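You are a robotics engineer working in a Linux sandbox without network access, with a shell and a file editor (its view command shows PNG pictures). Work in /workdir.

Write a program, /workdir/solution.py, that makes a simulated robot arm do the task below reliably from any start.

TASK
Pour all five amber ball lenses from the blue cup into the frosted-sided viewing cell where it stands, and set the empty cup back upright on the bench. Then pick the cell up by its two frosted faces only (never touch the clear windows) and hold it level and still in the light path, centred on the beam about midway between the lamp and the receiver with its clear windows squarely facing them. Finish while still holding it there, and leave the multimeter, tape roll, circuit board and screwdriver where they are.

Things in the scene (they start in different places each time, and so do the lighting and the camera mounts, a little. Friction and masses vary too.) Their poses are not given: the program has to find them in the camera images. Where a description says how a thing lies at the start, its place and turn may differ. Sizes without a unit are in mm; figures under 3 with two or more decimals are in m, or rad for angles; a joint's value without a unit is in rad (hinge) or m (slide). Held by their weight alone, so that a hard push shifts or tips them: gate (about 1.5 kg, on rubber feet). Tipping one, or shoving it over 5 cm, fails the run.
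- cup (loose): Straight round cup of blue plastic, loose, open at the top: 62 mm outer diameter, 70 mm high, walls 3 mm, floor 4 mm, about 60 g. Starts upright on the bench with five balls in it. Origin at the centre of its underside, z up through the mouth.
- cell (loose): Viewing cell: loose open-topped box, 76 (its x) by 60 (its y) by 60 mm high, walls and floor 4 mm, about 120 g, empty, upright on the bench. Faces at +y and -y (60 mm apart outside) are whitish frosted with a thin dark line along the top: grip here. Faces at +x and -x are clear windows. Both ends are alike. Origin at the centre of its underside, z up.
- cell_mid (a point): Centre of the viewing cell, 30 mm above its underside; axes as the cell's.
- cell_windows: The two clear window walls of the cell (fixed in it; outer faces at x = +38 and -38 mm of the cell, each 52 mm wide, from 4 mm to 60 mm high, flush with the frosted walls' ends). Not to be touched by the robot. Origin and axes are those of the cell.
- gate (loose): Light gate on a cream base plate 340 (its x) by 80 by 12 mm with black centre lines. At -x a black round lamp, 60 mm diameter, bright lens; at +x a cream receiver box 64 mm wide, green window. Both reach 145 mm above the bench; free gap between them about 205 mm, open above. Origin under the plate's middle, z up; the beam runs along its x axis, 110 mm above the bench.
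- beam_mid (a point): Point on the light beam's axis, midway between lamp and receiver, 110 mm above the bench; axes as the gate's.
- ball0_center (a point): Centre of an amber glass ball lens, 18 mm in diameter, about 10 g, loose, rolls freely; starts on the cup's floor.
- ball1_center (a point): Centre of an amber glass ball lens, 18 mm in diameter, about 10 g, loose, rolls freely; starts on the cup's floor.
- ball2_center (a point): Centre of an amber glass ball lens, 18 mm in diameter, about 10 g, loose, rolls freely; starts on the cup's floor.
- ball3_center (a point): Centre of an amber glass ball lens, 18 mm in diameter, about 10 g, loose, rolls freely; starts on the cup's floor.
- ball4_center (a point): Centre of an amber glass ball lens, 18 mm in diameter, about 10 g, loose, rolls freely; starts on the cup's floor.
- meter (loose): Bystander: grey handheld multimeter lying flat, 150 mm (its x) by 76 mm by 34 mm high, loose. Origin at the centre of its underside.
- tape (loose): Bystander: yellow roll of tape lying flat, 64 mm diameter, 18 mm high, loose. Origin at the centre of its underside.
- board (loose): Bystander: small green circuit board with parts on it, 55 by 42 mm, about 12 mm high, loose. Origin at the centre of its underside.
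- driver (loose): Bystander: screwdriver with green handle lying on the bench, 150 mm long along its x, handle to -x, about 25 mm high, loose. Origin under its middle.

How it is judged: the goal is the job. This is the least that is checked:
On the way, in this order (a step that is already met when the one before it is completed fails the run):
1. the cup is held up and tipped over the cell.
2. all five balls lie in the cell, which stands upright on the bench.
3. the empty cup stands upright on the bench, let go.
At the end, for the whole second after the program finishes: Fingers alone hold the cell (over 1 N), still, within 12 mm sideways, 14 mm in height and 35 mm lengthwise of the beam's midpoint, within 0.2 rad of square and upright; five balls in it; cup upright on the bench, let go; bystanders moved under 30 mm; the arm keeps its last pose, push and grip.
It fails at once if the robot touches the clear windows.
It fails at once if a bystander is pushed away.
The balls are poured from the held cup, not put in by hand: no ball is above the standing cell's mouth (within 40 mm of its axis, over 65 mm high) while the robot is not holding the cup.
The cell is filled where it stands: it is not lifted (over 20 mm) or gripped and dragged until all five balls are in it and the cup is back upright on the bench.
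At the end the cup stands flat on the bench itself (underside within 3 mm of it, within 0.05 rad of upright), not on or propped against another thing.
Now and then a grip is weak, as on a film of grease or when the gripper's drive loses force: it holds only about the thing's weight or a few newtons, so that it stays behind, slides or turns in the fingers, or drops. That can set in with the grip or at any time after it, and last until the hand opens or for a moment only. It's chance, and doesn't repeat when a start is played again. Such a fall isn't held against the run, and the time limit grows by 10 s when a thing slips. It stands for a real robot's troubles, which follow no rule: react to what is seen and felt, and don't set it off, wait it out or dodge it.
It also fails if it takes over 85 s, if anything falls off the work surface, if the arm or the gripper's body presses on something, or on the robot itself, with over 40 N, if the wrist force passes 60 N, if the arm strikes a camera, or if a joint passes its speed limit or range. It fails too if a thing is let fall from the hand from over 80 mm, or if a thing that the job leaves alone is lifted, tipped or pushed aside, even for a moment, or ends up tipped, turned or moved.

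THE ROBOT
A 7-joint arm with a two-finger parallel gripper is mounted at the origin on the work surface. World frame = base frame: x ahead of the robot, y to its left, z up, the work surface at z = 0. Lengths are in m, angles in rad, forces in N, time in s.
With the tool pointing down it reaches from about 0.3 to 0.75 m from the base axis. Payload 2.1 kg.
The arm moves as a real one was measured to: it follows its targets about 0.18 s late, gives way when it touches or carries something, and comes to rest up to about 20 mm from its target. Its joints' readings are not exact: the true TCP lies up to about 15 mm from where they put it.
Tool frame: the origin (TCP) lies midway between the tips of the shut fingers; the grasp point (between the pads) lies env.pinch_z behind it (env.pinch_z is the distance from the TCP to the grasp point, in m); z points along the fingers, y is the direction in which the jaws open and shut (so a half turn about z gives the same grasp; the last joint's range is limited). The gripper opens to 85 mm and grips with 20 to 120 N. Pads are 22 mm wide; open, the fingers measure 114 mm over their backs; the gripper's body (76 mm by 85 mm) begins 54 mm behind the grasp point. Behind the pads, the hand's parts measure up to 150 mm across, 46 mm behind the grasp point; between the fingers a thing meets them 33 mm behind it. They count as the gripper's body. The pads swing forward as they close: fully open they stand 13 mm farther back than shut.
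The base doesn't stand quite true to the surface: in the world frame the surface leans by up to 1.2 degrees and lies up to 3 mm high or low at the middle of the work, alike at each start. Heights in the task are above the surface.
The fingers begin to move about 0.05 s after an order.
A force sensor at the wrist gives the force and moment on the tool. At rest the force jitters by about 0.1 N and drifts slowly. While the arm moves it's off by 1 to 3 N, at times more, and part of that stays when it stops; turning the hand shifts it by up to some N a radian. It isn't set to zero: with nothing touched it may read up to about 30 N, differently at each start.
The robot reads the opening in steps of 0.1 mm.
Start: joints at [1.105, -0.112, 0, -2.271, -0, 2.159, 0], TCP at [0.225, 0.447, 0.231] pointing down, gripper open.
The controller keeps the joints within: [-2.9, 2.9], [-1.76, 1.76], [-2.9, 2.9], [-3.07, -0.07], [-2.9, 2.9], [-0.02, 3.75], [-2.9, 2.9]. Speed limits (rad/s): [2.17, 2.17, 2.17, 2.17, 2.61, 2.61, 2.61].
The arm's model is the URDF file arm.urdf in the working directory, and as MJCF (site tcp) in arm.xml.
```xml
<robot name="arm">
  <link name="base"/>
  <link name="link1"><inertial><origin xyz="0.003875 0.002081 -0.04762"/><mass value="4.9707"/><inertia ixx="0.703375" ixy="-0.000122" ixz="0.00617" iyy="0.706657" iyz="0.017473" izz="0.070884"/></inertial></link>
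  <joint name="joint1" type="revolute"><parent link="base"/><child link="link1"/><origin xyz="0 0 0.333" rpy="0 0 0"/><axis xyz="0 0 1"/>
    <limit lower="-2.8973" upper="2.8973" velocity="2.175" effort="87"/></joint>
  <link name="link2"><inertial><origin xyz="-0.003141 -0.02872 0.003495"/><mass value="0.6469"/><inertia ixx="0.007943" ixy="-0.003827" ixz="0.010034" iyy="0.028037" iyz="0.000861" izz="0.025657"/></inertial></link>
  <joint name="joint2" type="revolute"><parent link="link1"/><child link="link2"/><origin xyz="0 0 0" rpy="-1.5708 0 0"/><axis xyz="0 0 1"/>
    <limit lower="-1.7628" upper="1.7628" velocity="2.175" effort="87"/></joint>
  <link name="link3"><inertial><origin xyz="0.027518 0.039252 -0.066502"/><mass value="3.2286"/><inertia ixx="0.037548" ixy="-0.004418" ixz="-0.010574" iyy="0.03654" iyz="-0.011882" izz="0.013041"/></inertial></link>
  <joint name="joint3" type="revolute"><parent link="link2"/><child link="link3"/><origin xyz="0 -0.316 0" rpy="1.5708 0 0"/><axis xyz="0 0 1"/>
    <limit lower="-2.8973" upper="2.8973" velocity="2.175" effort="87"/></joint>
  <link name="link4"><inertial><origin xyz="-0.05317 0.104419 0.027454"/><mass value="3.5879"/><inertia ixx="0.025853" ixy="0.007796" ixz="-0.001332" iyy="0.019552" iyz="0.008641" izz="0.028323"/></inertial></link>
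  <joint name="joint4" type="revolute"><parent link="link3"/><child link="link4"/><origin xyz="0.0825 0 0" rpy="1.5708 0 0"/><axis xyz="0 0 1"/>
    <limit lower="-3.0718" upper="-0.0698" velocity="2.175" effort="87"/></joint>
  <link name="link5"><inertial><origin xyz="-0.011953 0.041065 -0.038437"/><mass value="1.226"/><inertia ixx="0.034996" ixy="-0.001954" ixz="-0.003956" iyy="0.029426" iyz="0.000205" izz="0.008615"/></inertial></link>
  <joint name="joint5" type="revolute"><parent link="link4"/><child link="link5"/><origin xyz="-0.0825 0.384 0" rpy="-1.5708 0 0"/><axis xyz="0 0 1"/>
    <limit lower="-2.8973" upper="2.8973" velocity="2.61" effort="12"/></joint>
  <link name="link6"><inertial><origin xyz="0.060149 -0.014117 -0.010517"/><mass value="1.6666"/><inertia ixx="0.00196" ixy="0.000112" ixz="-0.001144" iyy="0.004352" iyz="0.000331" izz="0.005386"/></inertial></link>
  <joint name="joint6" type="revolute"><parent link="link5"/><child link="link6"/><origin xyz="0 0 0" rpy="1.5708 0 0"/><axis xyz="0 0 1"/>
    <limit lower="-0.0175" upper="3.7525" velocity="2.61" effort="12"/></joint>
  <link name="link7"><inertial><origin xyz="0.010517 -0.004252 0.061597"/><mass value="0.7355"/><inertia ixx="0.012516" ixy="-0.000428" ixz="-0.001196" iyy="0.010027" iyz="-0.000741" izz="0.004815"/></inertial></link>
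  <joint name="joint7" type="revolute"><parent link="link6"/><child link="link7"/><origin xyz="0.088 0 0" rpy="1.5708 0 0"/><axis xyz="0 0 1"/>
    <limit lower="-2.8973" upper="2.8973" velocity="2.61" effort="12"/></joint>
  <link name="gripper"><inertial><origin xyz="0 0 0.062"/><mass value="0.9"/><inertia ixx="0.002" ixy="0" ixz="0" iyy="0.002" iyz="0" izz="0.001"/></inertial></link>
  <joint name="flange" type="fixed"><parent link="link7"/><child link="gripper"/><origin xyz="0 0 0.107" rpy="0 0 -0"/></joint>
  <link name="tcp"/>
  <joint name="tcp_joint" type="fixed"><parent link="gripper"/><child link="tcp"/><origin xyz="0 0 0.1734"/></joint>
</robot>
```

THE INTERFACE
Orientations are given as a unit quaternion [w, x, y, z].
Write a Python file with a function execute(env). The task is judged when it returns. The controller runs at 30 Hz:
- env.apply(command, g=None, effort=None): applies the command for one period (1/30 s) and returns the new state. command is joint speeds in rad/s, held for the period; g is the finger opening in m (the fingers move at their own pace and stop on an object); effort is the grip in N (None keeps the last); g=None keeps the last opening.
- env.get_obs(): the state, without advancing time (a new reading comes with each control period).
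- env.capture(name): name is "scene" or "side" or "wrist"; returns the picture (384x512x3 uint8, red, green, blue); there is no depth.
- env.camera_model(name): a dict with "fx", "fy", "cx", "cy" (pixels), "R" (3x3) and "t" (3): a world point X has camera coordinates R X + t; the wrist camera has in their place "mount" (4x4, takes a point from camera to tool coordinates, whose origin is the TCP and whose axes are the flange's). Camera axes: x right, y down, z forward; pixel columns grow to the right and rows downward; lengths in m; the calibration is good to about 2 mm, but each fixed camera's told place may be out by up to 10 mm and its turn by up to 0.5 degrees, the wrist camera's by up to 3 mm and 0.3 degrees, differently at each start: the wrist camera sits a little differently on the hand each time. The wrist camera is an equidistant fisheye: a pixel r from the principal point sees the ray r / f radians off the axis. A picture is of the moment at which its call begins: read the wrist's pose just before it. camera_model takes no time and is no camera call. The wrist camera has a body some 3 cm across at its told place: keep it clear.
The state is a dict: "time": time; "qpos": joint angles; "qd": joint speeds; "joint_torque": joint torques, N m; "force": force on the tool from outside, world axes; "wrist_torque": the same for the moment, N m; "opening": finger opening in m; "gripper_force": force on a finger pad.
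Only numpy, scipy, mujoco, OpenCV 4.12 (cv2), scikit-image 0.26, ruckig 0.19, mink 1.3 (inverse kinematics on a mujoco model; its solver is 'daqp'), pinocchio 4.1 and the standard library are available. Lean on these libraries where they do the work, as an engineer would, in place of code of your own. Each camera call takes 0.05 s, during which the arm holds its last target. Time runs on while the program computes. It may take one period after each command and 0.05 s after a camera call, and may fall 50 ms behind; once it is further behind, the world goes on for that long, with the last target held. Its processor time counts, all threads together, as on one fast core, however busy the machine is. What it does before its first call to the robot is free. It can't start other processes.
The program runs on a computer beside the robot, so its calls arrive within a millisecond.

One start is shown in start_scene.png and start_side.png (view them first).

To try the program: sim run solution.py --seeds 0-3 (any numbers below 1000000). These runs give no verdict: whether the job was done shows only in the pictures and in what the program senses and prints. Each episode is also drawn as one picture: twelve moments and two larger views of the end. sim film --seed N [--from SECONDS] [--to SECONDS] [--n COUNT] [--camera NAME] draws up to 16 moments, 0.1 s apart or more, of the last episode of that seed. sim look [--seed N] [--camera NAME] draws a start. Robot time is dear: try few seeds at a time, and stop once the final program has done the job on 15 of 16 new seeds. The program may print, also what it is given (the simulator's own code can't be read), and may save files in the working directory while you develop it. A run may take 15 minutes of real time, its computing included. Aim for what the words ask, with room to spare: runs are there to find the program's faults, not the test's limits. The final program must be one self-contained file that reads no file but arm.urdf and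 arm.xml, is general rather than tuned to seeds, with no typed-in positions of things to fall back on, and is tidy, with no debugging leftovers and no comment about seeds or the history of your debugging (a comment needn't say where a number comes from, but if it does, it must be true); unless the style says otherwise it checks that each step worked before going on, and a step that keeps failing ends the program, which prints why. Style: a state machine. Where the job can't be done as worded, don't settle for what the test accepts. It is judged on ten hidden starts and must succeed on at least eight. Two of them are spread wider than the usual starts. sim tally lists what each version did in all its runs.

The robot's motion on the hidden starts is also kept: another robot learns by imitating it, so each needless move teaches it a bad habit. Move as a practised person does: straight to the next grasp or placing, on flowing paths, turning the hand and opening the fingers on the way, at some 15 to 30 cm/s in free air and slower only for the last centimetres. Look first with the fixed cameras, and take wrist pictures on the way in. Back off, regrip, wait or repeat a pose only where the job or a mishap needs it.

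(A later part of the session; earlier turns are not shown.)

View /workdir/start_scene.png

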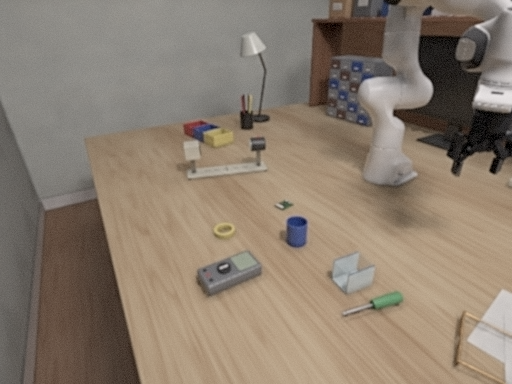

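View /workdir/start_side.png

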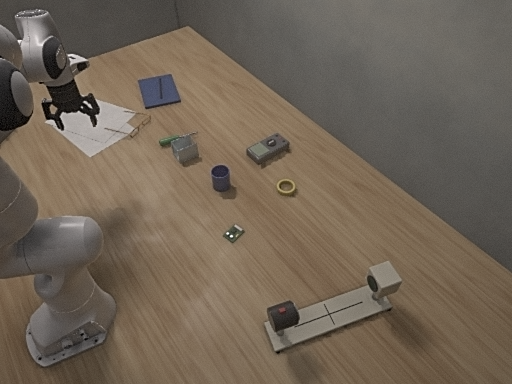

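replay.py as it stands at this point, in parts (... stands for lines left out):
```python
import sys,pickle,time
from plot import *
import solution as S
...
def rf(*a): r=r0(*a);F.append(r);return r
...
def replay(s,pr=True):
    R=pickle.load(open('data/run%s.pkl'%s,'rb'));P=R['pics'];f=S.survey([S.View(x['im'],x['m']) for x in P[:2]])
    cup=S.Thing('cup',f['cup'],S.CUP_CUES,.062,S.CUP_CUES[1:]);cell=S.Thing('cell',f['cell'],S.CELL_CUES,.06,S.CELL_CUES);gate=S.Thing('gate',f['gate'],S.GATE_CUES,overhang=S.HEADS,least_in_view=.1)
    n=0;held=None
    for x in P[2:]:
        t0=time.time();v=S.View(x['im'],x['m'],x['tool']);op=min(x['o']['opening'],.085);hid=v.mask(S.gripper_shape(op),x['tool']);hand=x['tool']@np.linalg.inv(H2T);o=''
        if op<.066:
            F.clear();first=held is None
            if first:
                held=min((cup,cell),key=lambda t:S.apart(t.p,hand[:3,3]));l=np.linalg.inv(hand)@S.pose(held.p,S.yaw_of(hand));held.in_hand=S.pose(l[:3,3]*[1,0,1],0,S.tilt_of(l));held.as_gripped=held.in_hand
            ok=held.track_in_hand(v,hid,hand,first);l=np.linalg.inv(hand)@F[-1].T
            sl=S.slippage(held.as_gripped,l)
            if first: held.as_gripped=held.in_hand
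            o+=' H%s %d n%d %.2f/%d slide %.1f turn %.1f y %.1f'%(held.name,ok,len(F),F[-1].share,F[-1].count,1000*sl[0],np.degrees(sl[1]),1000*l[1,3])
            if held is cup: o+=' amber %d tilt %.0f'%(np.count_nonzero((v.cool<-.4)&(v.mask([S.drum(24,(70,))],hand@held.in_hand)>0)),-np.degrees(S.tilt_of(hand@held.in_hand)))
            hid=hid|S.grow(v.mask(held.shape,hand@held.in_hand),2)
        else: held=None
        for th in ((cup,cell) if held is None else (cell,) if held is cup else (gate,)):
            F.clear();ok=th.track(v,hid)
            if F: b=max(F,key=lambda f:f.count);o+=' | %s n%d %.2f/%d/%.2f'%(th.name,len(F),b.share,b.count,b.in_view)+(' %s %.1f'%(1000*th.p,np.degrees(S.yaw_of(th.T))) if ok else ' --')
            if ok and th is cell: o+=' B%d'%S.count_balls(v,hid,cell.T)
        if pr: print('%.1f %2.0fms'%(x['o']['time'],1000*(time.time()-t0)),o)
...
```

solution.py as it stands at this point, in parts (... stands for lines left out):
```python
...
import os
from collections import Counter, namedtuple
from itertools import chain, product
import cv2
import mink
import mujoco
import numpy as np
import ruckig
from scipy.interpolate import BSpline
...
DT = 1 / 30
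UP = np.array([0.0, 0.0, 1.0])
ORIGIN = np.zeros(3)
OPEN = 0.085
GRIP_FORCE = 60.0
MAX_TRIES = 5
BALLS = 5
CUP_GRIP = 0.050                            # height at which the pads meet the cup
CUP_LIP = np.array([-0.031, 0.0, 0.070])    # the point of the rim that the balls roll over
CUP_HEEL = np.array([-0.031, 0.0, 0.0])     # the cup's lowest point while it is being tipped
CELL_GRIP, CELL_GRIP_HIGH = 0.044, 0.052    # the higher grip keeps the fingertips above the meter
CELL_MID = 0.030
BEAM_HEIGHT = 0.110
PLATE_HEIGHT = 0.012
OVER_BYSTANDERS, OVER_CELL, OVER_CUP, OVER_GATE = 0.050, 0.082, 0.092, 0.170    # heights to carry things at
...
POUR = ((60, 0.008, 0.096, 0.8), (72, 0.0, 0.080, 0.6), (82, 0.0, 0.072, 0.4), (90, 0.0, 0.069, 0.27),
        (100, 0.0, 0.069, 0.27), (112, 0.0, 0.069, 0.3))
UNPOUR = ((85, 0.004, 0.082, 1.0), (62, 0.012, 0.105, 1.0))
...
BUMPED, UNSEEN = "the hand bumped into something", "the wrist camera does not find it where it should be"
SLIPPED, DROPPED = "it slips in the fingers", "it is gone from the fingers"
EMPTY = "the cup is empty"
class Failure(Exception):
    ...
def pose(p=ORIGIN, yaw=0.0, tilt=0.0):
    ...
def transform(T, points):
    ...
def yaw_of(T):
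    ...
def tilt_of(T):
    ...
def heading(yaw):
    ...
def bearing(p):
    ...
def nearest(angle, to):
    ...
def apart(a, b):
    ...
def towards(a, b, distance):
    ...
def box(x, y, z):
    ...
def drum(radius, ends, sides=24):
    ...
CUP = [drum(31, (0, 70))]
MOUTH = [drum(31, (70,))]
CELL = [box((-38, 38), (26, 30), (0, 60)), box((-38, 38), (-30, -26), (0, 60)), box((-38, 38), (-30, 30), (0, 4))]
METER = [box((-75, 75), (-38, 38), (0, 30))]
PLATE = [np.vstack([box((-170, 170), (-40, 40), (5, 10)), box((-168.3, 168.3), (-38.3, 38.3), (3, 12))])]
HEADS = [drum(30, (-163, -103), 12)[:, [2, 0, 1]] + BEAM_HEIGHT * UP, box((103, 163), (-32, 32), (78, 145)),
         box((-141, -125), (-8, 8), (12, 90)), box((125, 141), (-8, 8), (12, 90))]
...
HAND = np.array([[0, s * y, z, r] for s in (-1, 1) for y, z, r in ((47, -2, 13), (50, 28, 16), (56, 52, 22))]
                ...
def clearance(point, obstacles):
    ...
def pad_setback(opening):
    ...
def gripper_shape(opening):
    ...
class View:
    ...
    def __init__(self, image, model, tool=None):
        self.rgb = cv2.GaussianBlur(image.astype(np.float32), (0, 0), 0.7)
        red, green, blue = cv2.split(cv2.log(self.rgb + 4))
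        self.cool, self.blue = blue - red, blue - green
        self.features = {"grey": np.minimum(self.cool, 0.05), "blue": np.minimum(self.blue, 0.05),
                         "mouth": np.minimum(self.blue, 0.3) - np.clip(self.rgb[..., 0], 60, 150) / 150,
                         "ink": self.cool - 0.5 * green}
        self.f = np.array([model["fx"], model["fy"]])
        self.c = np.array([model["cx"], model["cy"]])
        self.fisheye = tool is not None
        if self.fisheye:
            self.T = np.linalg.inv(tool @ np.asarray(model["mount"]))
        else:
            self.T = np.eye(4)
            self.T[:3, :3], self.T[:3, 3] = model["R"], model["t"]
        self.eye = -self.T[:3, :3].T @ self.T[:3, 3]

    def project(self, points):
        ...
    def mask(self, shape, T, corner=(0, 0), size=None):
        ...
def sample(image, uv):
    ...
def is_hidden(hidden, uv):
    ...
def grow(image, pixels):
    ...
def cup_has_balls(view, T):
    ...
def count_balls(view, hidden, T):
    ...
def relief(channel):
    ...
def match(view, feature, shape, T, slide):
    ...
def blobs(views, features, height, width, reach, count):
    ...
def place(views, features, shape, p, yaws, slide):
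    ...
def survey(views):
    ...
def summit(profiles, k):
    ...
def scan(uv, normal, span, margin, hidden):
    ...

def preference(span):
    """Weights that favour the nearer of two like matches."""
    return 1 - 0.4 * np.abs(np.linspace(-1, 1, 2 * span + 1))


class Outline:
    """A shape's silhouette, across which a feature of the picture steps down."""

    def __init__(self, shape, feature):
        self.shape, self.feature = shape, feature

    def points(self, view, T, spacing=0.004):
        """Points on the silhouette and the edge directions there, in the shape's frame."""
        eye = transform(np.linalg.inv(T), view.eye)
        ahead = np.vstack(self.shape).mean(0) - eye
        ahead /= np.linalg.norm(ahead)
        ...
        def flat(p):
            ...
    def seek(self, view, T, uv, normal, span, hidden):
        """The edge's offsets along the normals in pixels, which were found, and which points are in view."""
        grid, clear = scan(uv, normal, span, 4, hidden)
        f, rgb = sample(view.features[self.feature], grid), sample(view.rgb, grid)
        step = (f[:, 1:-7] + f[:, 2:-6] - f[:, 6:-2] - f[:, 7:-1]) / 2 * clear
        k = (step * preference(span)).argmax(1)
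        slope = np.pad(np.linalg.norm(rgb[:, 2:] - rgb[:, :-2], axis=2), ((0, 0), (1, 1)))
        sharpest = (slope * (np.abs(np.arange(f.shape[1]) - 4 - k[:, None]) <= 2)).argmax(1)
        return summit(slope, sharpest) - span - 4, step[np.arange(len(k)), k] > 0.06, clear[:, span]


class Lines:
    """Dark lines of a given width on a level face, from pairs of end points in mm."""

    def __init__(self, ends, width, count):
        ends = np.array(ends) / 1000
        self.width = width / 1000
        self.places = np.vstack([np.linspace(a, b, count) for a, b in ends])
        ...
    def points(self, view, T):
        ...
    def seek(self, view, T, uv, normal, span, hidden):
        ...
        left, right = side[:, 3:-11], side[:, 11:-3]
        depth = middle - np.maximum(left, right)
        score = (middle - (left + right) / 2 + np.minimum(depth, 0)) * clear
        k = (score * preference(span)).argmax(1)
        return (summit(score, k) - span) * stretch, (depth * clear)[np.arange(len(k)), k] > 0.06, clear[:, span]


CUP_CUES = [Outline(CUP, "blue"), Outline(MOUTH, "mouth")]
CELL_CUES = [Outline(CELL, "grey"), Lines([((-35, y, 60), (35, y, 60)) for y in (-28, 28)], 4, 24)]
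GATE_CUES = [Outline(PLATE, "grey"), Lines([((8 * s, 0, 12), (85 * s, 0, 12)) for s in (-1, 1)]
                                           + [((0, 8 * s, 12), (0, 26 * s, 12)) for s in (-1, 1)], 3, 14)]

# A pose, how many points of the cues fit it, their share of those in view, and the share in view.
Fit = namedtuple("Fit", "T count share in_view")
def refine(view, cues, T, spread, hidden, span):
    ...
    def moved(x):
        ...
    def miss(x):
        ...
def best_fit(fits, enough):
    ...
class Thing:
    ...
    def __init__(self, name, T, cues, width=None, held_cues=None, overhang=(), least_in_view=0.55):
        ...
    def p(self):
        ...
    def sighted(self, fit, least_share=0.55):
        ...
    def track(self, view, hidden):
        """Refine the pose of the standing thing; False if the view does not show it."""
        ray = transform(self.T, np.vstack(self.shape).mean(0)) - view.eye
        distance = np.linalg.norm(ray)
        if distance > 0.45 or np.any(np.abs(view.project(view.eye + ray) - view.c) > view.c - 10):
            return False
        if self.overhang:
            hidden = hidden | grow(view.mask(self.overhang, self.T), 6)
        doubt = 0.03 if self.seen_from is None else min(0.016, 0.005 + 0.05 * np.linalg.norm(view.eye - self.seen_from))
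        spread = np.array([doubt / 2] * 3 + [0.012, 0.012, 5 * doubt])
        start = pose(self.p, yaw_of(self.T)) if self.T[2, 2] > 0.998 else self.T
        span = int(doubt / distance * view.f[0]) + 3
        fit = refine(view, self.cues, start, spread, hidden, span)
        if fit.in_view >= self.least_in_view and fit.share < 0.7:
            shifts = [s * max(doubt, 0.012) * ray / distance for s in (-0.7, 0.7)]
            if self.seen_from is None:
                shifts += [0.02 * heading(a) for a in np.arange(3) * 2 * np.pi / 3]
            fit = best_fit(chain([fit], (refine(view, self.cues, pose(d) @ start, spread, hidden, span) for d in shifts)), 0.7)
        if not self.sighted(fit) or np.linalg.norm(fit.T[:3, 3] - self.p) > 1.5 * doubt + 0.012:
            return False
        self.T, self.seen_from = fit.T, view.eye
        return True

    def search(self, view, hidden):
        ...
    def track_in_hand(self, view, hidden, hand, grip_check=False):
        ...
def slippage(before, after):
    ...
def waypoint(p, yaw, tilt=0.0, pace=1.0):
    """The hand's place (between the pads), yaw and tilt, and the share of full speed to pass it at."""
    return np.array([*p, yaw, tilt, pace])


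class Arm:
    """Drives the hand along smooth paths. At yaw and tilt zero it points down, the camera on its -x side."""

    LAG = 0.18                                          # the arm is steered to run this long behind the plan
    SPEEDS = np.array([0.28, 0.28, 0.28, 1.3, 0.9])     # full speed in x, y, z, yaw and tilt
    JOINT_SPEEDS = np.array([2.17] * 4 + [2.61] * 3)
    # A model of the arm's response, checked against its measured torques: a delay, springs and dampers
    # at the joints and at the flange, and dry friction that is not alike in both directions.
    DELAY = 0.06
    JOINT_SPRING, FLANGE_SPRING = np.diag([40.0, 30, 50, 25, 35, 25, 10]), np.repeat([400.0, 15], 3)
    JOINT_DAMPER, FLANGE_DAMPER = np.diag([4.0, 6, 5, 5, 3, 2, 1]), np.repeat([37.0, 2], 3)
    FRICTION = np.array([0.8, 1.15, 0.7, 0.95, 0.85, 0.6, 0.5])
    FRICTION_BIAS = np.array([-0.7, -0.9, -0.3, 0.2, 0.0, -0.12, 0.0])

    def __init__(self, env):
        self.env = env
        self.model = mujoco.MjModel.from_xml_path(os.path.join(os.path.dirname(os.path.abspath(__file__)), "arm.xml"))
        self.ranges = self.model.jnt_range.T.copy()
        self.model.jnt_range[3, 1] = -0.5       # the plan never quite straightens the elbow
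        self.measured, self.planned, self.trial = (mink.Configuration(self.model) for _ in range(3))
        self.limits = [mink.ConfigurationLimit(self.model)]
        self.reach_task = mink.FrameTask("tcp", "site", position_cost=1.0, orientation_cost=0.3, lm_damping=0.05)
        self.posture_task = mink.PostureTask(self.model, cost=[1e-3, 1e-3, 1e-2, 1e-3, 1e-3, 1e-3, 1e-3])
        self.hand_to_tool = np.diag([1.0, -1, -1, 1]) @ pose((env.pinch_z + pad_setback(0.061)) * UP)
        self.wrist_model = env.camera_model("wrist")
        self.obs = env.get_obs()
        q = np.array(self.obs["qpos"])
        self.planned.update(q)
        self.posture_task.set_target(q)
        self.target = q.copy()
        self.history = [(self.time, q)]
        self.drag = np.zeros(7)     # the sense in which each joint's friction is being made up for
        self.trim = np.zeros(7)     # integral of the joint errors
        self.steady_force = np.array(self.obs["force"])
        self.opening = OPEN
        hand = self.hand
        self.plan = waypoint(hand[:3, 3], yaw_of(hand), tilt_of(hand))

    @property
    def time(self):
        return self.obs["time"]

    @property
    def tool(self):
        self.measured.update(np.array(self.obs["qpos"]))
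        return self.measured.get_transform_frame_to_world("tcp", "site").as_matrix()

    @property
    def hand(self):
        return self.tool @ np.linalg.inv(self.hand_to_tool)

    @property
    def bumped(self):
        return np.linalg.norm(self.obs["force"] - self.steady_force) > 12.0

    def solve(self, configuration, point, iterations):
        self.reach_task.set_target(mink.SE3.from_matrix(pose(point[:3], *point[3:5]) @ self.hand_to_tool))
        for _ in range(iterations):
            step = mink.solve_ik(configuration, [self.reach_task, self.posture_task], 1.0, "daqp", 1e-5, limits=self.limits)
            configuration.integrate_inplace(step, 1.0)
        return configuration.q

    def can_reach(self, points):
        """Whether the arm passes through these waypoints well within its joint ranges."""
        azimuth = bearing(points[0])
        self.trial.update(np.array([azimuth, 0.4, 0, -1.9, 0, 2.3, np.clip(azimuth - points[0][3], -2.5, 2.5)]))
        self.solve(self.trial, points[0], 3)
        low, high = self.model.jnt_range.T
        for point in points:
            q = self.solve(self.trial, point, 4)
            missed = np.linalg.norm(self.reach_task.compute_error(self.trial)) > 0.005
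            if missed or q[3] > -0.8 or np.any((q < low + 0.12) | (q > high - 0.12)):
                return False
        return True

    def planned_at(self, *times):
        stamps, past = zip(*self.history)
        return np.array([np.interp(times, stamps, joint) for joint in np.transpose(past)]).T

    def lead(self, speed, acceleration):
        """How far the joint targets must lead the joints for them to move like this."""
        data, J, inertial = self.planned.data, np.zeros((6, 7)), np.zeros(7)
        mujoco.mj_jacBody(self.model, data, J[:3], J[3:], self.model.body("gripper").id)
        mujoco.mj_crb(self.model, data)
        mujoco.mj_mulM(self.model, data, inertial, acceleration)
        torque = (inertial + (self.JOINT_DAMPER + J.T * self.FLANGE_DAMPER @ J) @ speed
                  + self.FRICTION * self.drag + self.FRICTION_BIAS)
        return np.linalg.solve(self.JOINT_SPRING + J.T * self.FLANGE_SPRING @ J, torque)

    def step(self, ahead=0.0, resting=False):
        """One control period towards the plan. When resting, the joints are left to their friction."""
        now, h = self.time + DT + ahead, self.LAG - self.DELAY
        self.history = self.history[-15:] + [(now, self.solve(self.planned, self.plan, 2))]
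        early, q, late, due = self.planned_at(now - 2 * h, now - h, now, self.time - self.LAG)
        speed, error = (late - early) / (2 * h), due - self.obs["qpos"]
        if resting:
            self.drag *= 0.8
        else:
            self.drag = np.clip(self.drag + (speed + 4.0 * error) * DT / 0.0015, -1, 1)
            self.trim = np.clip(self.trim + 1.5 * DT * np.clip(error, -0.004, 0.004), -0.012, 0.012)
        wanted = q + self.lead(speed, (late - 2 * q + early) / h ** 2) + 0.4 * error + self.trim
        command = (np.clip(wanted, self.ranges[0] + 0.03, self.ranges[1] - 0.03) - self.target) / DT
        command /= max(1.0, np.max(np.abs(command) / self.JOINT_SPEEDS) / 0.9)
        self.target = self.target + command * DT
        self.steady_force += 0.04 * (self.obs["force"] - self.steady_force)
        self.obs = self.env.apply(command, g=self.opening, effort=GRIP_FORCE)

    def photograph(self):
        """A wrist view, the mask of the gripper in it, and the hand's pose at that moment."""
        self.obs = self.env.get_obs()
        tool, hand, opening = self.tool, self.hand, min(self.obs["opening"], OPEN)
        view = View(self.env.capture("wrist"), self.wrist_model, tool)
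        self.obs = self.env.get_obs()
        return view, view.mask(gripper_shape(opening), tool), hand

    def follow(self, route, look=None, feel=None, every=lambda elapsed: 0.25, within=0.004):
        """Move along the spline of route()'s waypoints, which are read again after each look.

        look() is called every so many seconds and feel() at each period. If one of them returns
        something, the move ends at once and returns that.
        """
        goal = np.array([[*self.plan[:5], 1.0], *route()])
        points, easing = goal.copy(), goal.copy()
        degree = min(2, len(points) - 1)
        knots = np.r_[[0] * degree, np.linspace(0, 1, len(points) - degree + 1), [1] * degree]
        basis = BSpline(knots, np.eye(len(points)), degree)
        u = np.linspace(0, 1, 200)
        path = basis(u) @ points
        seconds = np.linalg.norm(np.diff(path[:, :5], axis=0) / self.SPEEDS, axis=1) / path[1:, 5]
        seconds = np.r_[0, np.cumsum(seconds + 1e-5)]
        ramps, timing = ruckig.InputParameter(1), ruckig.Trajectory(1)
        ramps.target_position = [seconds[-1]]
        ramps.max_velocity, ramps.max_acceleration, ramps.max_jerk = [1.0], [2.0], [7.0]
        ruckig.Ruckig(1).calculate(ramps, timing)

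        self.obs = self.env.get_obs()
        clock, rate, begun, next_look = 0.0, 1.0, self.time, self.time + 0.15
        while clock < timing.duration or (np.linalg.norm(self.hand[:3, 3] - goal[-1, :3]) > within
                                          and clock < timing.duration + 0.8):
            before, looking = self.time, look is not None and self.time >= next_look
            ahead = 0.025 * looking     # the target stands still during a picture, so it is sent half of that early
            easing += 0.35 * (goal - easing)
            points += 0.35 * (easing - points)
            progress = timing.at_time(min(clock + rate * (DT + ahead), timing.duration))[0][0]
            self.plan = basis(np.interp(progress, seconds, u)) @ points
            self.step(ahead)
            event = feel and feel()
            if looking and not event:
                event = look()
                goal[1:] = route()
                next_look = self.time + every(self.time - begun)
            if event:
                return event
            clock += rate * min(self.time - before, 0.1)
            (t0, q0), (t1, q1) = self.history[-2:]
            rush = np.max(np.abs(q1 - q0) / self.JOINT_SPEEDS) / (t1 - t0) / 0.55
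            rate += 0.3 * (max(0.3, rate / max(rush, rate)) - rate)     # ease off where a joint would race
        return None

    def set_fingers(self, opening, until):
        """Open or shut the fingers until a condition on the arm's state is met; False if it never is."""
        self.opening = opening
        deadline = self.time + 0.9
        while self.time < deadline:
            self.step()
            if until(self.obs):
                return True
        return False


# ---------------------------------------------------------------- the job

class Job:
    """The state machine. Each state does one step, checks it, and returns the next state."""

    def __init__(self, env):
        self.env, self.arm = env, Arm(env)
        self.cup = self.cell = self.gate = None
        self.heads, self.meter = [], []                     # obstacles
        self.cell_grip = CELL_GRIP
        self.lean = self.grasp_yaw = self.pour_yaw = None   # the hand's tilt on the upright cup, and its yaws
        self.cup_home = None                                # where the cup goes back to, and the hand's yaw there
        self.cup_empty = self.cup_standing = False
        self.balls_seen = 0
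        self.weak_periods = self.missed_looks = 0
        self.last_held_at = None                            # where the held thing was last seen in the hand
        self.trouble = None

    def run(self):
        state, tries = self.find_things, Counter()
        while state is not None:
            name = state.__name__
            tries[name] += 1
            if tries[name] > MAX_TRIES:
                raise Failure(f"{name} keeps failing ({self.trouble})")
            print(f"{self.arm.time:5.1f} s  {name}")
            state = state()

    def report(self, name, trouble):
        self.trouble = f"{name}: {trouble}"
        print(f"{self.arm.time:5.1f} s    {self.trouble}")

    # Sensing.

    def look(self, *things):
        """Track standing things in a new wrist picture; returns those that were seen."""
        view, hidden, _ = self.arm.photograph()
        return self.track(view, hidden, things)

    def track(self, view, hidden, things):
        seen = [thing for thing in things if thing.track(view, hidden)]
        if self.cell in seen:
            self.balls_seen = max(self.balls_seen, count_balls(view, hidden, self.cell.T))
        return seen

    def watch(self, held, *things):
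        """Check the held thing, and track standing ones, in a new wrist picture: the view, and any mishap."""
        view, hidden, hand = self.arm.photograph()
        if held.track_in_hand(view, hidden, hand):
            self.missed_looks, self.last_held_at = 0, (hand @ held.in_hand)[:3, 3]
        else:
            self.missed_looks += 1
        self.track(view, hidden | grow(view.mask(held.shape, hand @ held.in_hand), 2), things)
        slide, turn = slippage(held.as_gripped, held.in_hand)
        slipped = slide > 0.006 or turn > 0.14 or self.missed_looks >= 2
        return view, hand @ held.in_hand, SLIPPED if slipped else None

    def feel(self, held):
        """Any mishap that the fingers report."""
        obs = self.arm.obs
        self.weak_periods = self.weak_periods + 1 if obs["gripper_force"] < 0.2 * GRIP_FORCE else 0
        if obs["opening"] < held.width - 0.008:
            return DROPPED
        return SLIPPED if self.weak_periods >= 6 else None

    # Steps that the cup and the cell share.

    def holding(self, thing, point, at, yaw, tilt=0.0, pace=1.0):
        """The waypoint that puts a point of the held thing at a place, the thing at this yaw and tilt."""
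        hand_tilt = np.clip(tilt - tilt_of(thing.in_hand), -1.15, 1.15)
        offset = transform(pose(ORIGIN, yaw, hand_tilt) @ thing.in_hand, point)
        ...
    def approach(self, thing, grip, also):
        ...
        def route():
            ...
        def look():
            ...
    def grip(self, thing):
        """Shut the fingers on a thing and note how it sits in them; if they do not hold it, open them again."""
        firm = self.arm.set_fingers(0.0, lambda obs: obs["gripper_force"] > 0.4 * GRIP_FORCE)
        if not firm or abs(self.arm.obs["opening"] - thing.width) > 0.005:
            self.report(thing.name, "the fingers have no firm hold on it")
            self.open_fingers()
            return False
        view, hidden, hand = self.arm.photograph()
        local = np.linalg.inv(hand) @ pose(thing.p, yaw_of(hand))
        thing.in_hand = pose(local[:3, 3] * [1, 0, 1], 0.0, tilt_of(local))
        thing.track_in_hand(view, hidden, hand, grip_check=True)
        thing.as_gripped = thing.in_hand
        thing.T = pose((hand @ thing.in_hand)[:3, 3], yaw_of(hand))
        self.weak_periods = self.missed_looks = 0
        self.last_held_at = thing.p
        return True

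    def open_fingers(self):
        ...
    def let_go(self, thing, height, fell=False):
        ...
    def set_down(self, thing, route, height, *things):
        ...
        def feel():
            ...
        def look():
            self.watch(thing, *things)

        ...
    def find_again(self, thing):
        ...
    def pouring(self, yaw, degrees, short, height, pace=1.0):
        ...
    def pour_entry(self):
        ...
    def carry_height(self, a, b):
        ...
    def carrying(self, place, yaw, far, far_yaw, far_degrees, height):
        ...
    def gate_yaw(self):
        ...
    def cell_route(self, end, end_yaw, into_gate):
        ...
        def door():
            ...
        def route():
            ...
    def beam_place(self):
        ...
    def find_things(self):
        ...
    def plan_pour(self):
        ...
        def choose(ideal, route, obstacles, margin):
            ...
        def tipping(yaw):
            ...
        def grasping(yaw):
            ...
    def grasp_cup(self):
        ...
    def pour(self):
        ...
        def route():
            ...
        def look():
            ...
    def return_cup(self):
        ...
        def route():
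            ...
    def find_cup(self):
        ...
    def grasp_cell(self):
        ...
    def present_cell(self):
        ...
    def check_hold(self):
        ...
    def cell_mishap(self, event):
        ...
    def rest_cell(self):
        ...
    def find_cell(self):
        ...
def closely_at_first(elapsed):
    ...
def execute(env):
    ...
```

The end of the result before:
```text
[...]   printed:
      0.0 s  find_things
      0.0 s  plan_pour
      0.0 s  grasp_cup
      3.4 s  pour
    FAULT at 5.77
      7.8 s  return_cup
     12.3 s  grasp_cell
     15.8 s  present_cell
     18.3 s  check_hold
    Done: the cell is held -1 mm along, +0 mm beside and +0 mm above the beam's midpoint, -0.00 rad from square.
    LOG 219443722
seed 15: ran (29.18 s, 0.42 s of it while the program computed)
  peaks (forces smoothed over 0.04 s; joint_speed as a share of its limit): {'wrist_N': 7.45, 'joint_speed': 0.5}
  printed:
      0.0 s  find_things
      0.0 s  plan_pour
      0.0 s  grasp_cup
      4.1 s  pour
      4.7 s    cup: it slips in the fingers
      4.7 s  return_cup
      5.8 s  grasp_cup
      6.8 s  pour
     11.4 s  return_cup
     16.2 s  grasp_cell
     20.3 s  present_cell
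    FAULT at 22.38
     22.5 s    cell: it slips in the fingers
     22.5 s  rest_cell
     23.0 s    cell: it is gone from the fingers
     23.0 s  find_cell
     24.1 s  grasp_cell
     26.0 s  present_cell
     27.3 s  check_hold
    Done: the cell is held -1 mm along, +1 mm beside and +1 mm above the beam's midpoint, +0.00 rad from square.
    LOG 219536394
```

```bash
cd /workdir; python show.py 15 3.5 7.5; cp w.png w0.png; cp m.png m0.png; python show.py 12 20 26; python - <<'E'
import pickle
for s,a,b in ((15,3.9,6),(14,5.7,7.3)):
  print([(round(l['time'],2),round(1000*l['opening'],1),round(l['gripper_force'],1)) for l in pickle.load(open('data/run%d.pkl'%s,'rb'))['log'] if a<l['time']<b][::2])
E
python -c "
import cv2,numpy as np
cv2.imwrite('w.png',np.vstack([cv2.imread('w0.png'),cv2.imread('w.png')]))"
```

View /workdir/w.png

```text
3.6  cell n6 0.50/56/1.00 cup n2 0.71/53/0.56 |cup [625.5 329.6   8.7] -60.3
4.1  mouth n1 0.73/36/1.00 |H True [ 41.4  -2.8 -33.9] -54.5
4.3  cell n6 0.50/57/1.00 mouth n1 0.82/40/1.00 |H True [ 40.5  -4.3 -41.2] -52.1
4.5  cell n6 0.49/55/1.00 mouth n1 1.00/49/1.00 |H True [ 40.5  -4.3 -41.2] -52.1
4.6  cell n6 0.44/49/1.00 mouth n1 1.00/49/1.00 |H True [ 47.6  -4.2 -44.3] -54.8
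4.9  cell n6 0.47/53/1.00 mouth n1 1.00/49/1.00 |H True [ 47.6  -4.2 -44.3] -54.8
5.2  cell n6 0.50/57/1.00 mouth n1 1.00/49/1.00 |H True [ 47.6  -4.2 -44.3] -54.8
5.6  cell n6 0.49/55/1.00 mouth n1 1.00/49/1.00 |H True [ 47.6  -4.2 -44.3] -54.8
5.8  cup n2 0.71/61/0.65 |cup [624.1 333.7   8.2] 114.6
6.1  cell n6 0.49/54/1.00 cup n1 0.78/66/0.64 |cup [624.1 333.5   7.8] 114.7
6.4  cell n6 0.48/54/1.00 cup n1 0.70/62/0.66 |cup [624.2 333.3   7.4] 114.8
6.8  mouth n1 0.69/34/1.00 |H True [ 41.6  -3.  -32.4] -54.4
7.0  cell n6 0.45/51/1.00 mouth n1 0.76/37/1.00 |H True [ 41.6  -3.  -32.4] -54.4
7.2  cell n6 0.48/54/1.00 mouth n1 0.69/34/1.00 |H True [ 41.6  -3.  -32.4] -54.4
7.3  cell n6 0.47/53/1.00 mouth n1 0.73/36/1.00 |H True [ 41.6  -3.  -32.4] -54.4
7.5  cell n6 0.50/56/1.00 mouth n1 0.73/36/1.00 |H True [ 41.6  -3.  -32.4] -54.4
20.0  cell n1 0.81/63/0.46 |H True [ -0.9  -1.6 -44. ] -0.1
20.1  cell n1 0.87/68/0.46 |H True [ -0.9  -1.6 -44. ] -0.1
20.3  cell n1 0.82/64/0.46 |H True [ -0.9  -1.6 -44. ] -0.1
20.4  cell n1 0.88/69/0.46 |H True [ -0.9  -1.6 -44. ] -0.1
20.7  cell n1 0.89/68/0.45 |H True [ -0.9  -1.6 -44. ] -0.1
21.0  cell n1 0.93/71/0.45 |H True [ -0.9  -1.6 -44. ] -0.1
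21.3  cell n4 0.84/132/0.96 |H True [ -0.7  -2.7 -94.9] -1.4
21.6  cell n10 0.14/21/0.91 |H False [ -0.7  -2.7 -94.9] -1.4
23.0  cell n4 0.86/122/1.00 |cell [503.  231.7   7.1] -20.0
23.2  cell n1 0.82/117/1.00 cup n1 0.00/0/0.00 |cell [502.7 230.9   7.1] -20.0
23.6  cell n1 0.81/110/1.00 cup n1 0.00/0/0.00 |cell [501.6 230.7   8.5] -20.0
23.9  cell n1 0.84/139/1.00 |cell [500.9 231.    8.8] -20.0
24.3  cell n1 0.86/127/0.88 |cell [500.4 231.4   9.1] -19.9
[(3.93, 79.5, 0.0), (4.0, 70.5, 0.0), (4.07, 61.1, 24.3), (4.18, 60.0, 63.5), (4.25, 60.0, 63.8), (4.32, 59.4, 67.4), (4.43, 60.3, 6.0), (4.55, 60.3, 5.7), (4.62, 59.4, 69.1), (4.73, 59.4, 69.1), (4.8, 59.4, 69.1), (4.87, 59.4, 69.1), (4.98, 59.4, 69.2), (5.05, 59.4, 69.2), (5.12, 59.4, 69.2), (5.18, 59.4, 69.2), (5.3, 59.4, 69.2), (5.37, 59.4, 69.2), (5.43, 59.4, 69.2), (5.5, 59.4, 69.2), (5.57, 59.4, 69.2), (5.68, 60.9, 0.0), (5.75, 69.9, 0.0), (5.82, 78.9, 0.0), (5.93, 85.0, 0.0)]
[(5.73, 61.4, 64.7), (5.8, 61.4, 64.8), (5.87, 62.1, 37.2), (5.93, 62.1, 36.7), (6.05, 62.1, 36.7), (6.12, 62.1, 36.7), (6.18, 62.1, 36.7), (6.3, 62.1, 36.7), (6.37, 62.1, 36.7), (6.43, 62.1, 36.7), (6.5, 62.1, 36.7), (6.62, 62.1, 36.7), (6.68, 62.1, 36.7), (6.75, 62.1, 36.7), (6.87, 62.1, 36.7), (6.93, 62.1, 36.7), (7.0, 62.1, 36.7), (7.07, 62.1, 36.7), (7.18, 62.1, 36.8), (7.25, 62.1, 36.7)]
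```

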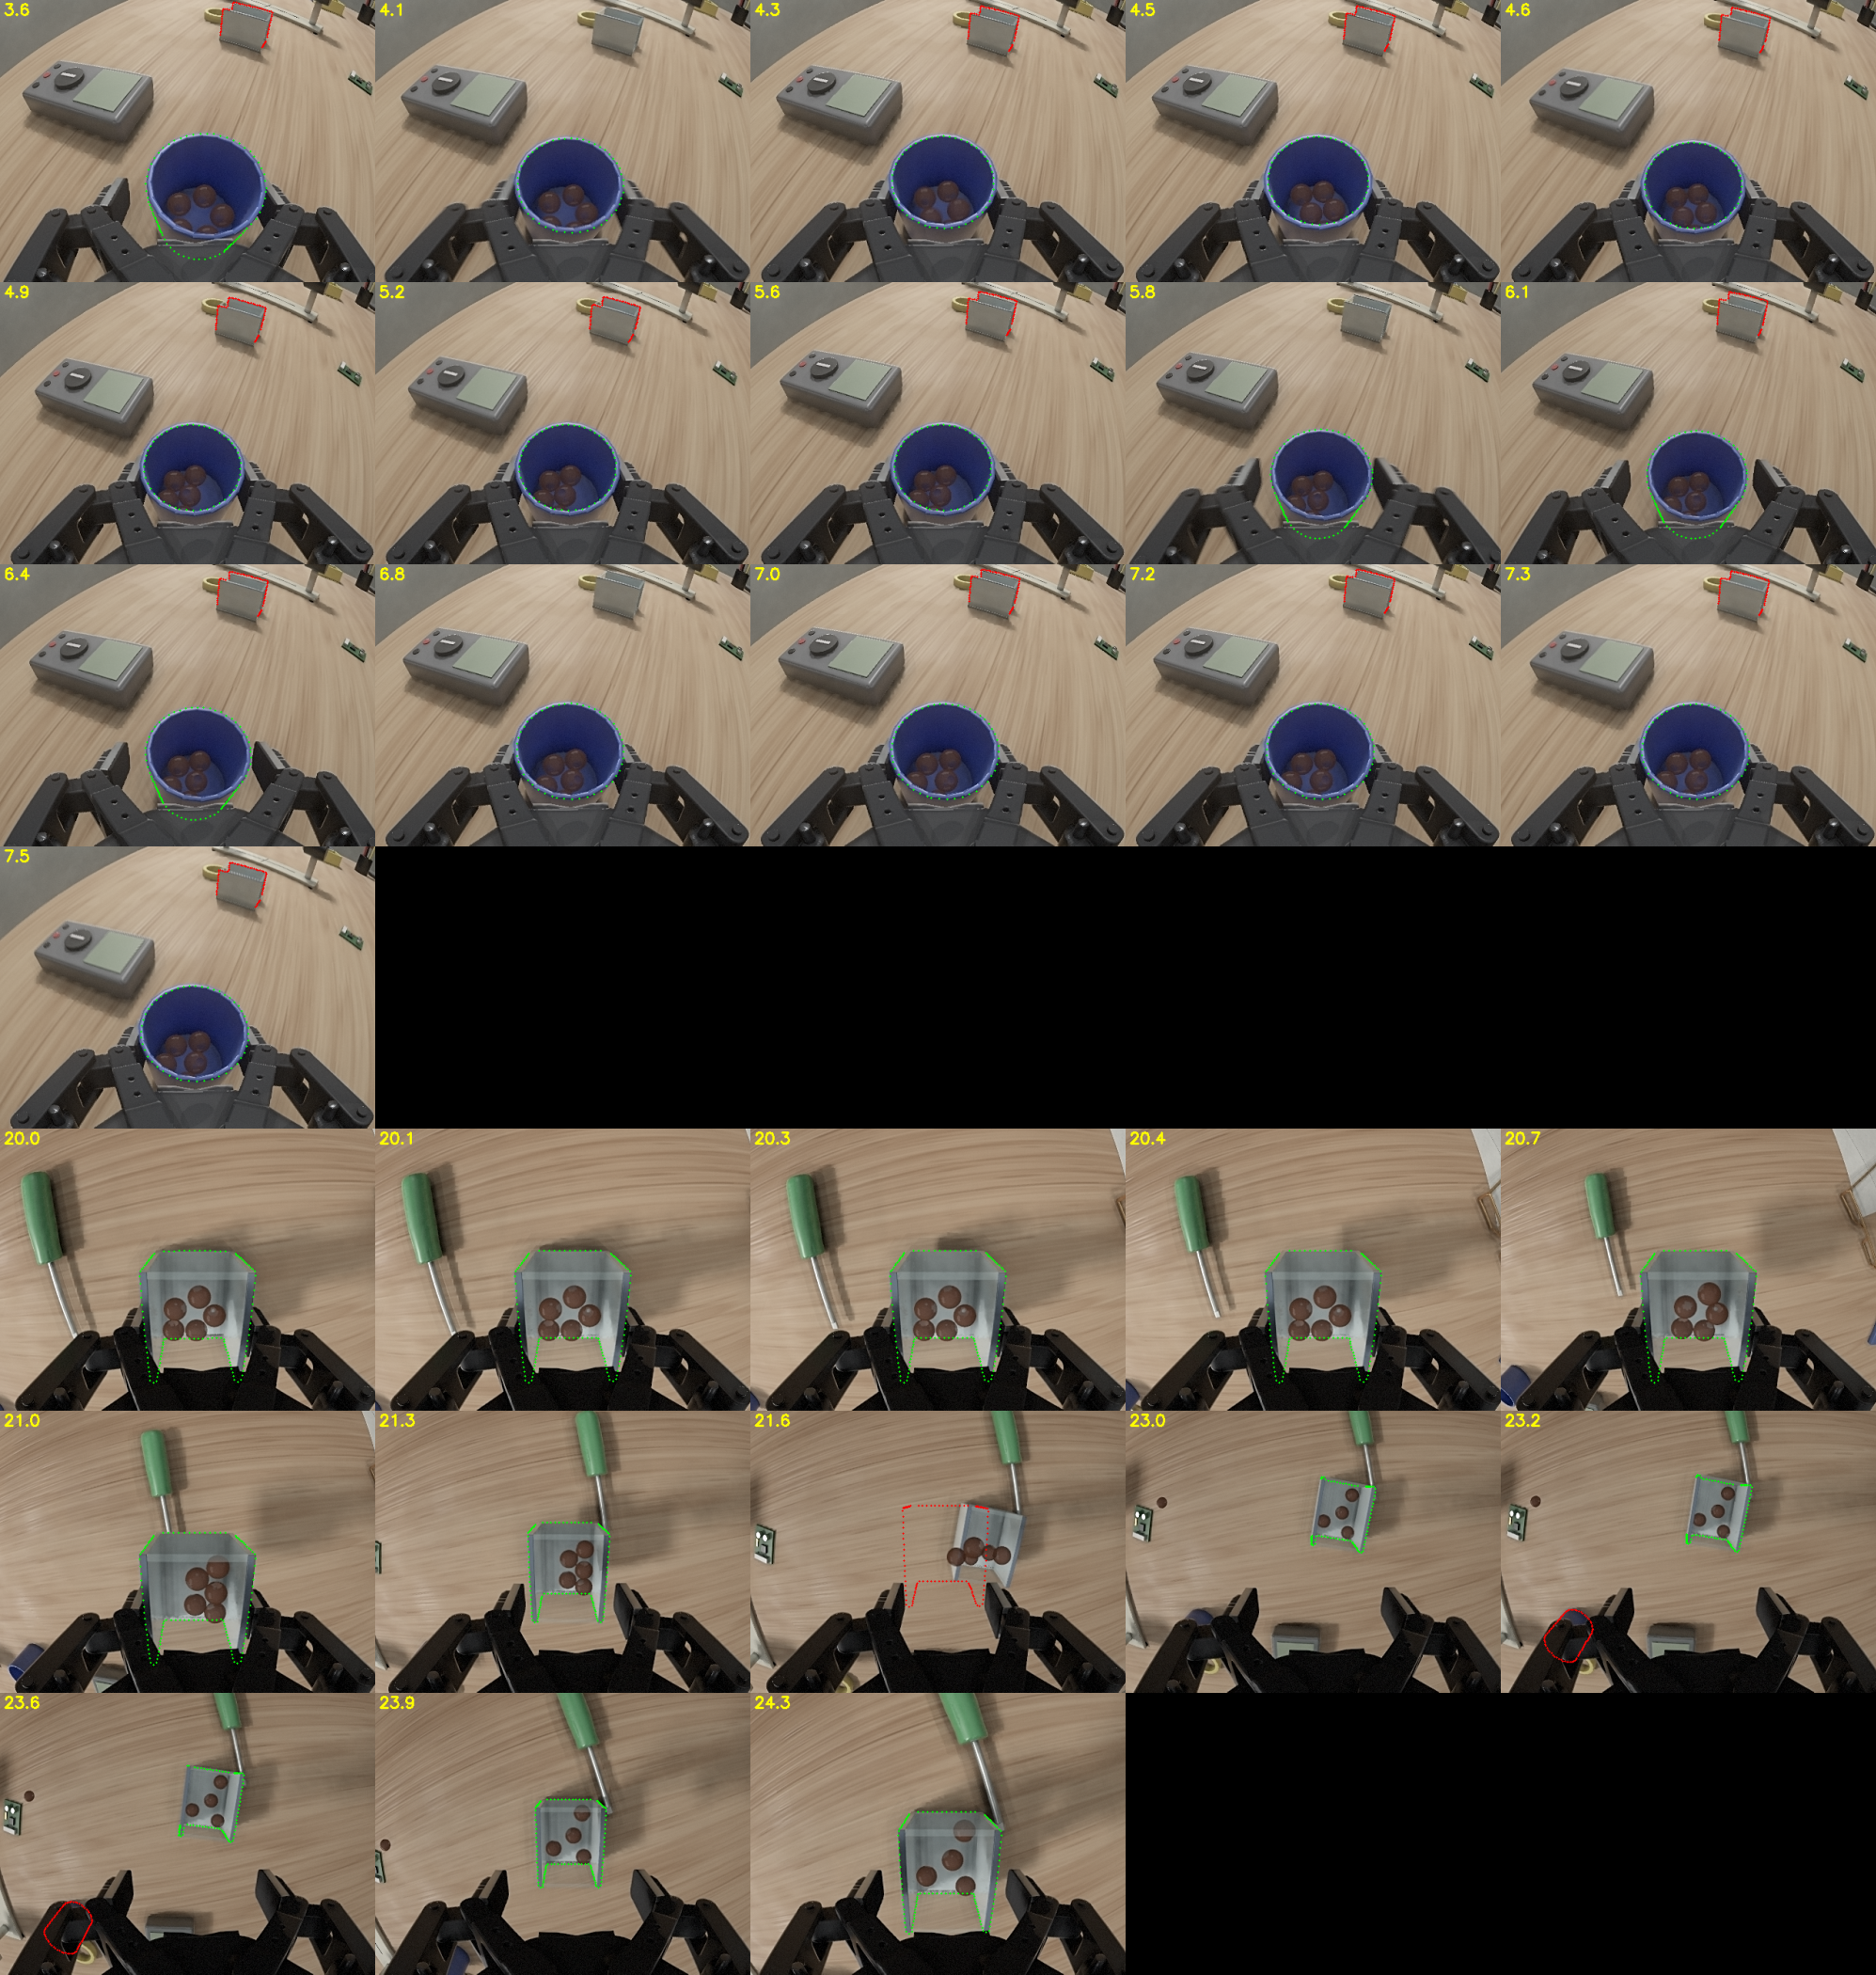

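```bash
cd /workdir; python - <<'E'
s=open('solution.py').read()
def rep(a,b):
    global s
    assert s.count(a)==1,a
    s=s.replace(a,b)
rep('''                         "mouth": np.minimum(self.blue, 0.3) - np.clip(self.rgb[..., 0], 60, 150) / 150,
                         "ink": self.cool - 0.5 * green}''','''                         "deep blue": np.minimum(self.blue, 0.3), "dark": -np.clip(self.rgb[..., 0], 60, 150) / 150,
                         "ink": self.cool - 0.5 * green}''')
rep('''    """A shape's silhouette, across which a feature of the picture steps down."""

    def __init__(self, shape, feature):
        self.shape, self.feature = shape, feature
''','''    """A shape's silhouette, across which one of some features of the picture steps down.

    rim is the width of a rim just inside it, whose inner edge may look the same.
    """

    def __init__(self, shape, *features, rim=0.0):
        self.shape, self.features, self.rim = shape, features, rim
''')
a=s.index("        grid, clear = scan(uv, normal, span, 4, hidden)");b=s.index("class Lines")
s=s[:a]+'''        inset = int(round(self.rim * view.f[0] / np.linalg.norm(transform(T, self.shape[0].mean(0)) - view.eye)))
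        inset, margin = min(inset, 10), 4 + min(inset, 10)
        grid, clear = scan(uv, normal, span, margin, hidden)
        profiles = (sample(view.features[name], grid) for name in self.features)
        steps = np.max([(f[:, 1:-7] + f[:, 2:-6] - f[:, 6:-2] - f[:, 7:-1]) / 2 for f in profiles], axis=0)
        score = step = steps[:, inset:inset + 2 * span + 1] * clear
        if inset:
            score = (np.tanh(step / 0.15) + 0.6 * np.tanh(steps[:, :2 * span + 1].clip(0) / 0.15) + 0.1 * step) * clear
        k = (score * preference(span)).argmax(1)
        rgb = sample(view.rgb, grid)
        slope = np.pad(np.linalg.norm(rgb[:, 2:] - rgb[:, :-2], axis=2), ((0, 0), (1, 1)))
        sharpest = (slope * (np.abs(np.arange(grid.shape[1]) - margin - k[:, None]) <= 2)).argmax(1)
        return summit(slope, sharpest) - span - margin, step[np.arange(len(k)), k] > 0.06, clear[:, span]


'''+s[b:]
rep("        inset = int(round(self.rim * view.f[0] / np.linalg.norm(transform(T, self.shape[0].mean(0)) - view.eye)))\n        inset, margin = min(inset, 10), 4 + min(inset, 10)\n","        distance = np.linalg.norm(transform(T, self.shape[0].mean(0)) - view.eye)\n        inset = min(round(self.rim * view.f[0] / distance), 10)\n        margin = 4 + inset\n")
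rep('Outline(MOUTH, "mouth")','Outline(MOUTH, "deep blue", "dark", rim=0.0026)')
rep("distance > 0.45","distance > 0.38")
rep("""        slipped = slide > 0.006 or turn > 0.14 or self.missed_looks >= 2
        return view, hand @ held.in_hand, SLIPPED if slipped else None""","""        slipped = slide > 0.006 or turn > 0.14 or self.missed_looks >= 2
        return view, hand @ held.in_hand, DROPPED if slide > 0.045 else SLIPPED if slipped else None""")
a=s.index("        obs = self.arm.obs\n        self.weak_periods");b=s.index("    # Steps that the cup")
s=s[:a]+'''        self.pad_forces.append(self.arm.obs["gripper_force"])
        if self.arm.obs["opening"] < held.width - 0.009 or max(self.pad_forces[-4:]) < 0.1:
            return DROPPED
        return SLIPPED if max(self.pad_forces[-8:]) < 0.2 * GRIP_FORCE else None

'''+s[b:]
rep("""        self.weak_periods = self.missed_looks = 0
        self.last_held_at = None """,'''        self.pad_forces, self.missed_looks = [], 0          # since the fingers last shut
        self.last_held_at = None ''')
rep("""        self.weak_periods = self.missed_looks = 0
        self.last_held_at = thing.p""","""        self.pad_forces, self.missed_looks, self.last_held_at = [GRIP_FORCE], 0, thing.p""")
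rep("""            self.watch(thing, *things)
""","""            return DROPPED if self.watch(thing, *things)[2] is DROPPED else None
""")
rep("thing.width) > 0.005","thing.width) > 0.006")
open('solution.py','w').write(s)
E
cat > t12.py <<'E'
from replay import *
import io,contextlib,re
for s in sys.argv[1:]:
    b=io.StringIO()
    with contextlib.redirect_stdout(b): replay(s)
    L=b.getvalue().splitlines();o=''
    for n in ('cup','cell'):
        v=np.array([[float(x) for x in m.groups()] for l in L for m in [re.search(r'H%s (\d) n(\d+) ([\d.]+)/\d+ slide ([\d.]+) turn ([\d.]+) y (\S+)'%n,l)] if m])
        if len(v): o+=' %s first %.1f ok %.2f minshare %.2f slide %.1f turn %.1f y %.1f |'%(n,v[0,3],v[:,0].mean(),v[:,2].min(),v[1:,3].max(),v[1:,4].max(),np.median(v[:,5]))
    z=[float(m[3]) for l in L[:next(i for i,l in enumerate(L) if 'Hcup' in l)] for m in [re.search(r'cup n\d+ \S+ \[ *(\S+) +(\S+) +(\S+?) *\]',l)] if m]
    print(s,o,'ms',max(int(re.search(r'(\d+)ms',l)[1]) for l in L),z)
E
sed -i 's/0.062,S.CUP_CUES\[1:\])/0.062,S.CUP_CUES[1:],least_in_view=.45)/; s/,.062,S.CUP_CUES\[1:\])/,.062,S.CUP_CUES[1:],least_in_view=.45)/' replay.py
python t12.py 0 1 2 3 4 5 6 7 8 9 11 14 15; python replay.py 15 | grep Hcup | cut -c1-70 | head -24
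```

```text
0  cup first 1.0 ok 1.00 minshare 0.88 slide 0.6 turn 2.4 y -0.8 | cell first 1.1 ok 1.00 minshare 0.64 slide 1.6 turn 1.6 y -0.8 | ms 23 [5.9, 3.4, 5.6, 3.4, 3.2]
1  cup first 4.1 ok 1.00 minshare 0.71 slide 1.9 turn 7.5 y -4.1 | cell first 4.0 ok 1.00 minshare 0.60 slide 1.2 turn 1.3 y -3.7 | ms 25 [1.4, 0.4, 1.6, 2.0]
2  cup first 1.6 ok 1.00 minshare 0.65 slide 1.2 turn 4.5 y -1.5 | cell first 2.3 ok 1.00 minshare 0.64 slide 7.6 turn 0.9 y -1.4 | ms 24 [-0.8, -0.8, -0.8, 0.9]
3  cup first 1.7 ok 1.00 minshare 0.88 slide 0.9 turn 1.5 y -1.5 | cell first 2.1 ok 1.00 minshare 0.57 slide 1.1 turn 1.3 y -1.9 | ms 18 [1.3, 0.0, 1.6, 1.6, 1.5]
4  cup first 3.2 ok 1.00 minshare 0.80 slide 0.5 turn 1.6 y -1.7 | cell first 2.1 ok 1.00 minshare 0.74 slide 0.8 turn 0.8 y -1.7 | ms 35 [-2.6, 0.2, 1.1, -0.6]
5  cup first 1.7 ok 1.00 minshare 0.78 slide 0.9 turn 1.6 y -1.0 | cell first 1.4 ok 1.00 minshare 0.66 slide 1.4 turn 1.7 y -1.1 | ms 24 [4.5, 5.2, 5.5, 6.5, 6.9, 6.8]
6  cup first 1.2 ok 1.00 minshare 0.71 slide 0.7 turn 2.1 y -0.7 | cell first 1.4 ok 1.00 minshare 0.69 slide 1.0 turn 1.6 y -1.1 | ms 27 [0.4, -0.5, 0.9, 2.2, 2.9]
7  cup first 3.0 ok 1.00 minshare 0.63 slide 2.6 turn 7.7 y -2.7 | cell first 2.9 ok 1.00 minshare 0.61 slide 1.6 turn 1.4 y -2.9 | ms 43 [1.0, 0.6, -0.6, -0.3, 1.3]
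8  cup first 3.2 ok 1.00 minshare 0.71 slide 1.7 turn 6.2 y -2.8 | cell first 3.4 ok 1.00 minshare 0.72 slide 0.7 turn 1.8 y -3.0 | ms 42 [-1.0, -2.0, -2.2, -2.7, 2.5]
9  cup first 0.9 ok 1.00 minshare 0.88 slide 0.8 turn 1.5 y -0.3 | cell first 1.9 ok 1.00 minshare 0.59 slide 4.6 turn 2.9 y -0.9 | ms 46 [2.6, -4.4, 0.3, 0.4, 0.9]
11  cup first 2.5 ok 1.00 minshare 0.67 slide 4.0 turn 9.3 y -0.9 | cell first 2.4 ok 1.00 minshare 0.67 slide 34.7 turn 1.9 y -0.9 | ms 26 [-4.9, -6.4, -6.8, -5.9, -1.9, -0.0]
14  cup first 2.1 ok 1.00 minshare 0.55 slide 6.2 turn 14.9 y -1.0 | cell first 1.1 ok 1.00 minshare 0.60 slide 1.8 turn 1.4 y -1.0 | ms 40 [-2.9, -3.3, -3.7, -2.1, -0.4]
15  cup first 4.6 ok 1.00 minshare 0.55 slide 6.8 turn 8.6 y -4.4 | cell first 2.6 ok 0.58 minshare 0.11 slide 20.1 turn 37.1 y -2.7 | ms 44 [3.4, 2.3, 3.1, -2.0, 6.2, 8.1]
4.1  6ms  Hcup 1 n1 0.65/32 slide 4.6 turn 0.1 y -3.5 amber 0 tilt 0
4.3  7ms  Hcup 1 n1 0.84/41 slide 1.8 turn 2.3 y -4.3 amber 0 tilt 0
4.5  6ms  Hcup 1 n1 0.80/39 slide 1.6 turn 1.7 y -4.5 amber 0 tilt 0
4.6  5ms  Hcup 1 n1 0.78/38 slide 4.3 turn 3.1 y -4.1 amber 0 tilt 3
4.9  6ms  Hcup 1 n1 0.84/41 slide 4.5 turn 2.7 y -4.5 amber 0 tilt 5
5.2  6ms  Hcup 1 n1 0.78/38 slide 4.4 turn 3.0 y -4.3 amber 0 tilt 4
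5.6  6ms  Hcup 1 n1 0.71/35 slide 4.0 turn 3.7 y -4.7 amber 0 tilt 3
6.8  7ms  Hcup 1 n1 0.71/35 slide 5.1 turn 0.1 y -3.2 amber 0 tilt 0
7.0  6ms  Hcup 1 n1 0.88/43 slide 2.3 turn 3.1 y -3.5 amber 0 tilt 0
7.2  6ms  Hcup 1 n1 0.86/42 slide 2.2 turn 3.0 y -3.5 amber 0 tilt 0
7.3  6ms  Hcup 1 n1 0.84/41 slide 2.2 turn 3.0 y -3.6 amber 0 tilt 0
7.5  6ms  Hcup 1 n1 0.88/43 slide 2.2 turn 3.5 y -3.5 amber 0 tilt 3
7.7  5ms  Hcup 1 n1 0.90/44 slide 3.0 turn 4.0 y -3.7 amber 0 tilt 4
7.9  6ms  Hcup 1 n1 0.73/36 slide 2.2 turn 3.4 y -3.5 amber 0 tilt 8
8.2 38ms  Hcup 1 n1 0.73/36 slide 1.5 turn 0.2 y -3.9 amber 0 tilt 17 
8.5 39ms  Hcup 1 n1 0.92/45 slide 3.2 turn 1.0 y -4.3 amber 20 tilt 28
8.8 40ms  Hcup 1 n1 0.94/46 slide 3.2 turn 0.8 y -4.3 amber 82 tilt 38
9.1 42ms  Hcup 1 n1 0.90/44 slide 3.6 turn 0.8 y -4.4 amber 86 tilt 50
9.3 18ms  Hcup 1 n1 0.88/43 slide 3.8 turn 1.2 y -4.4 amber 166 tilt 6
9.6 13ms  Hcup 1 n1 0.73/36 slide 4.2 turn 1.8 y -4.5 amber 296 tilt 6
9.9 13ms  Hcup 1 n1 0.55/27 slide 5.7 turn 7.1 y -4.7 amber 1004 tilt 
10.2 12ms  Hcup 1 n1 0.61/30 slide 6.5 turn 7.1 y -4.8 amber 1316 tilt
10.5 12ms  Hcup 1 n1 0.67/33 slide 5.5 turn 8.0 y -4.6 amber 1645 tilt
10.8 12ms  Hcup 1 n1 0.73/36 slide 6.1 turn 7.2 y -4.7 amber 2343 tilt
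```

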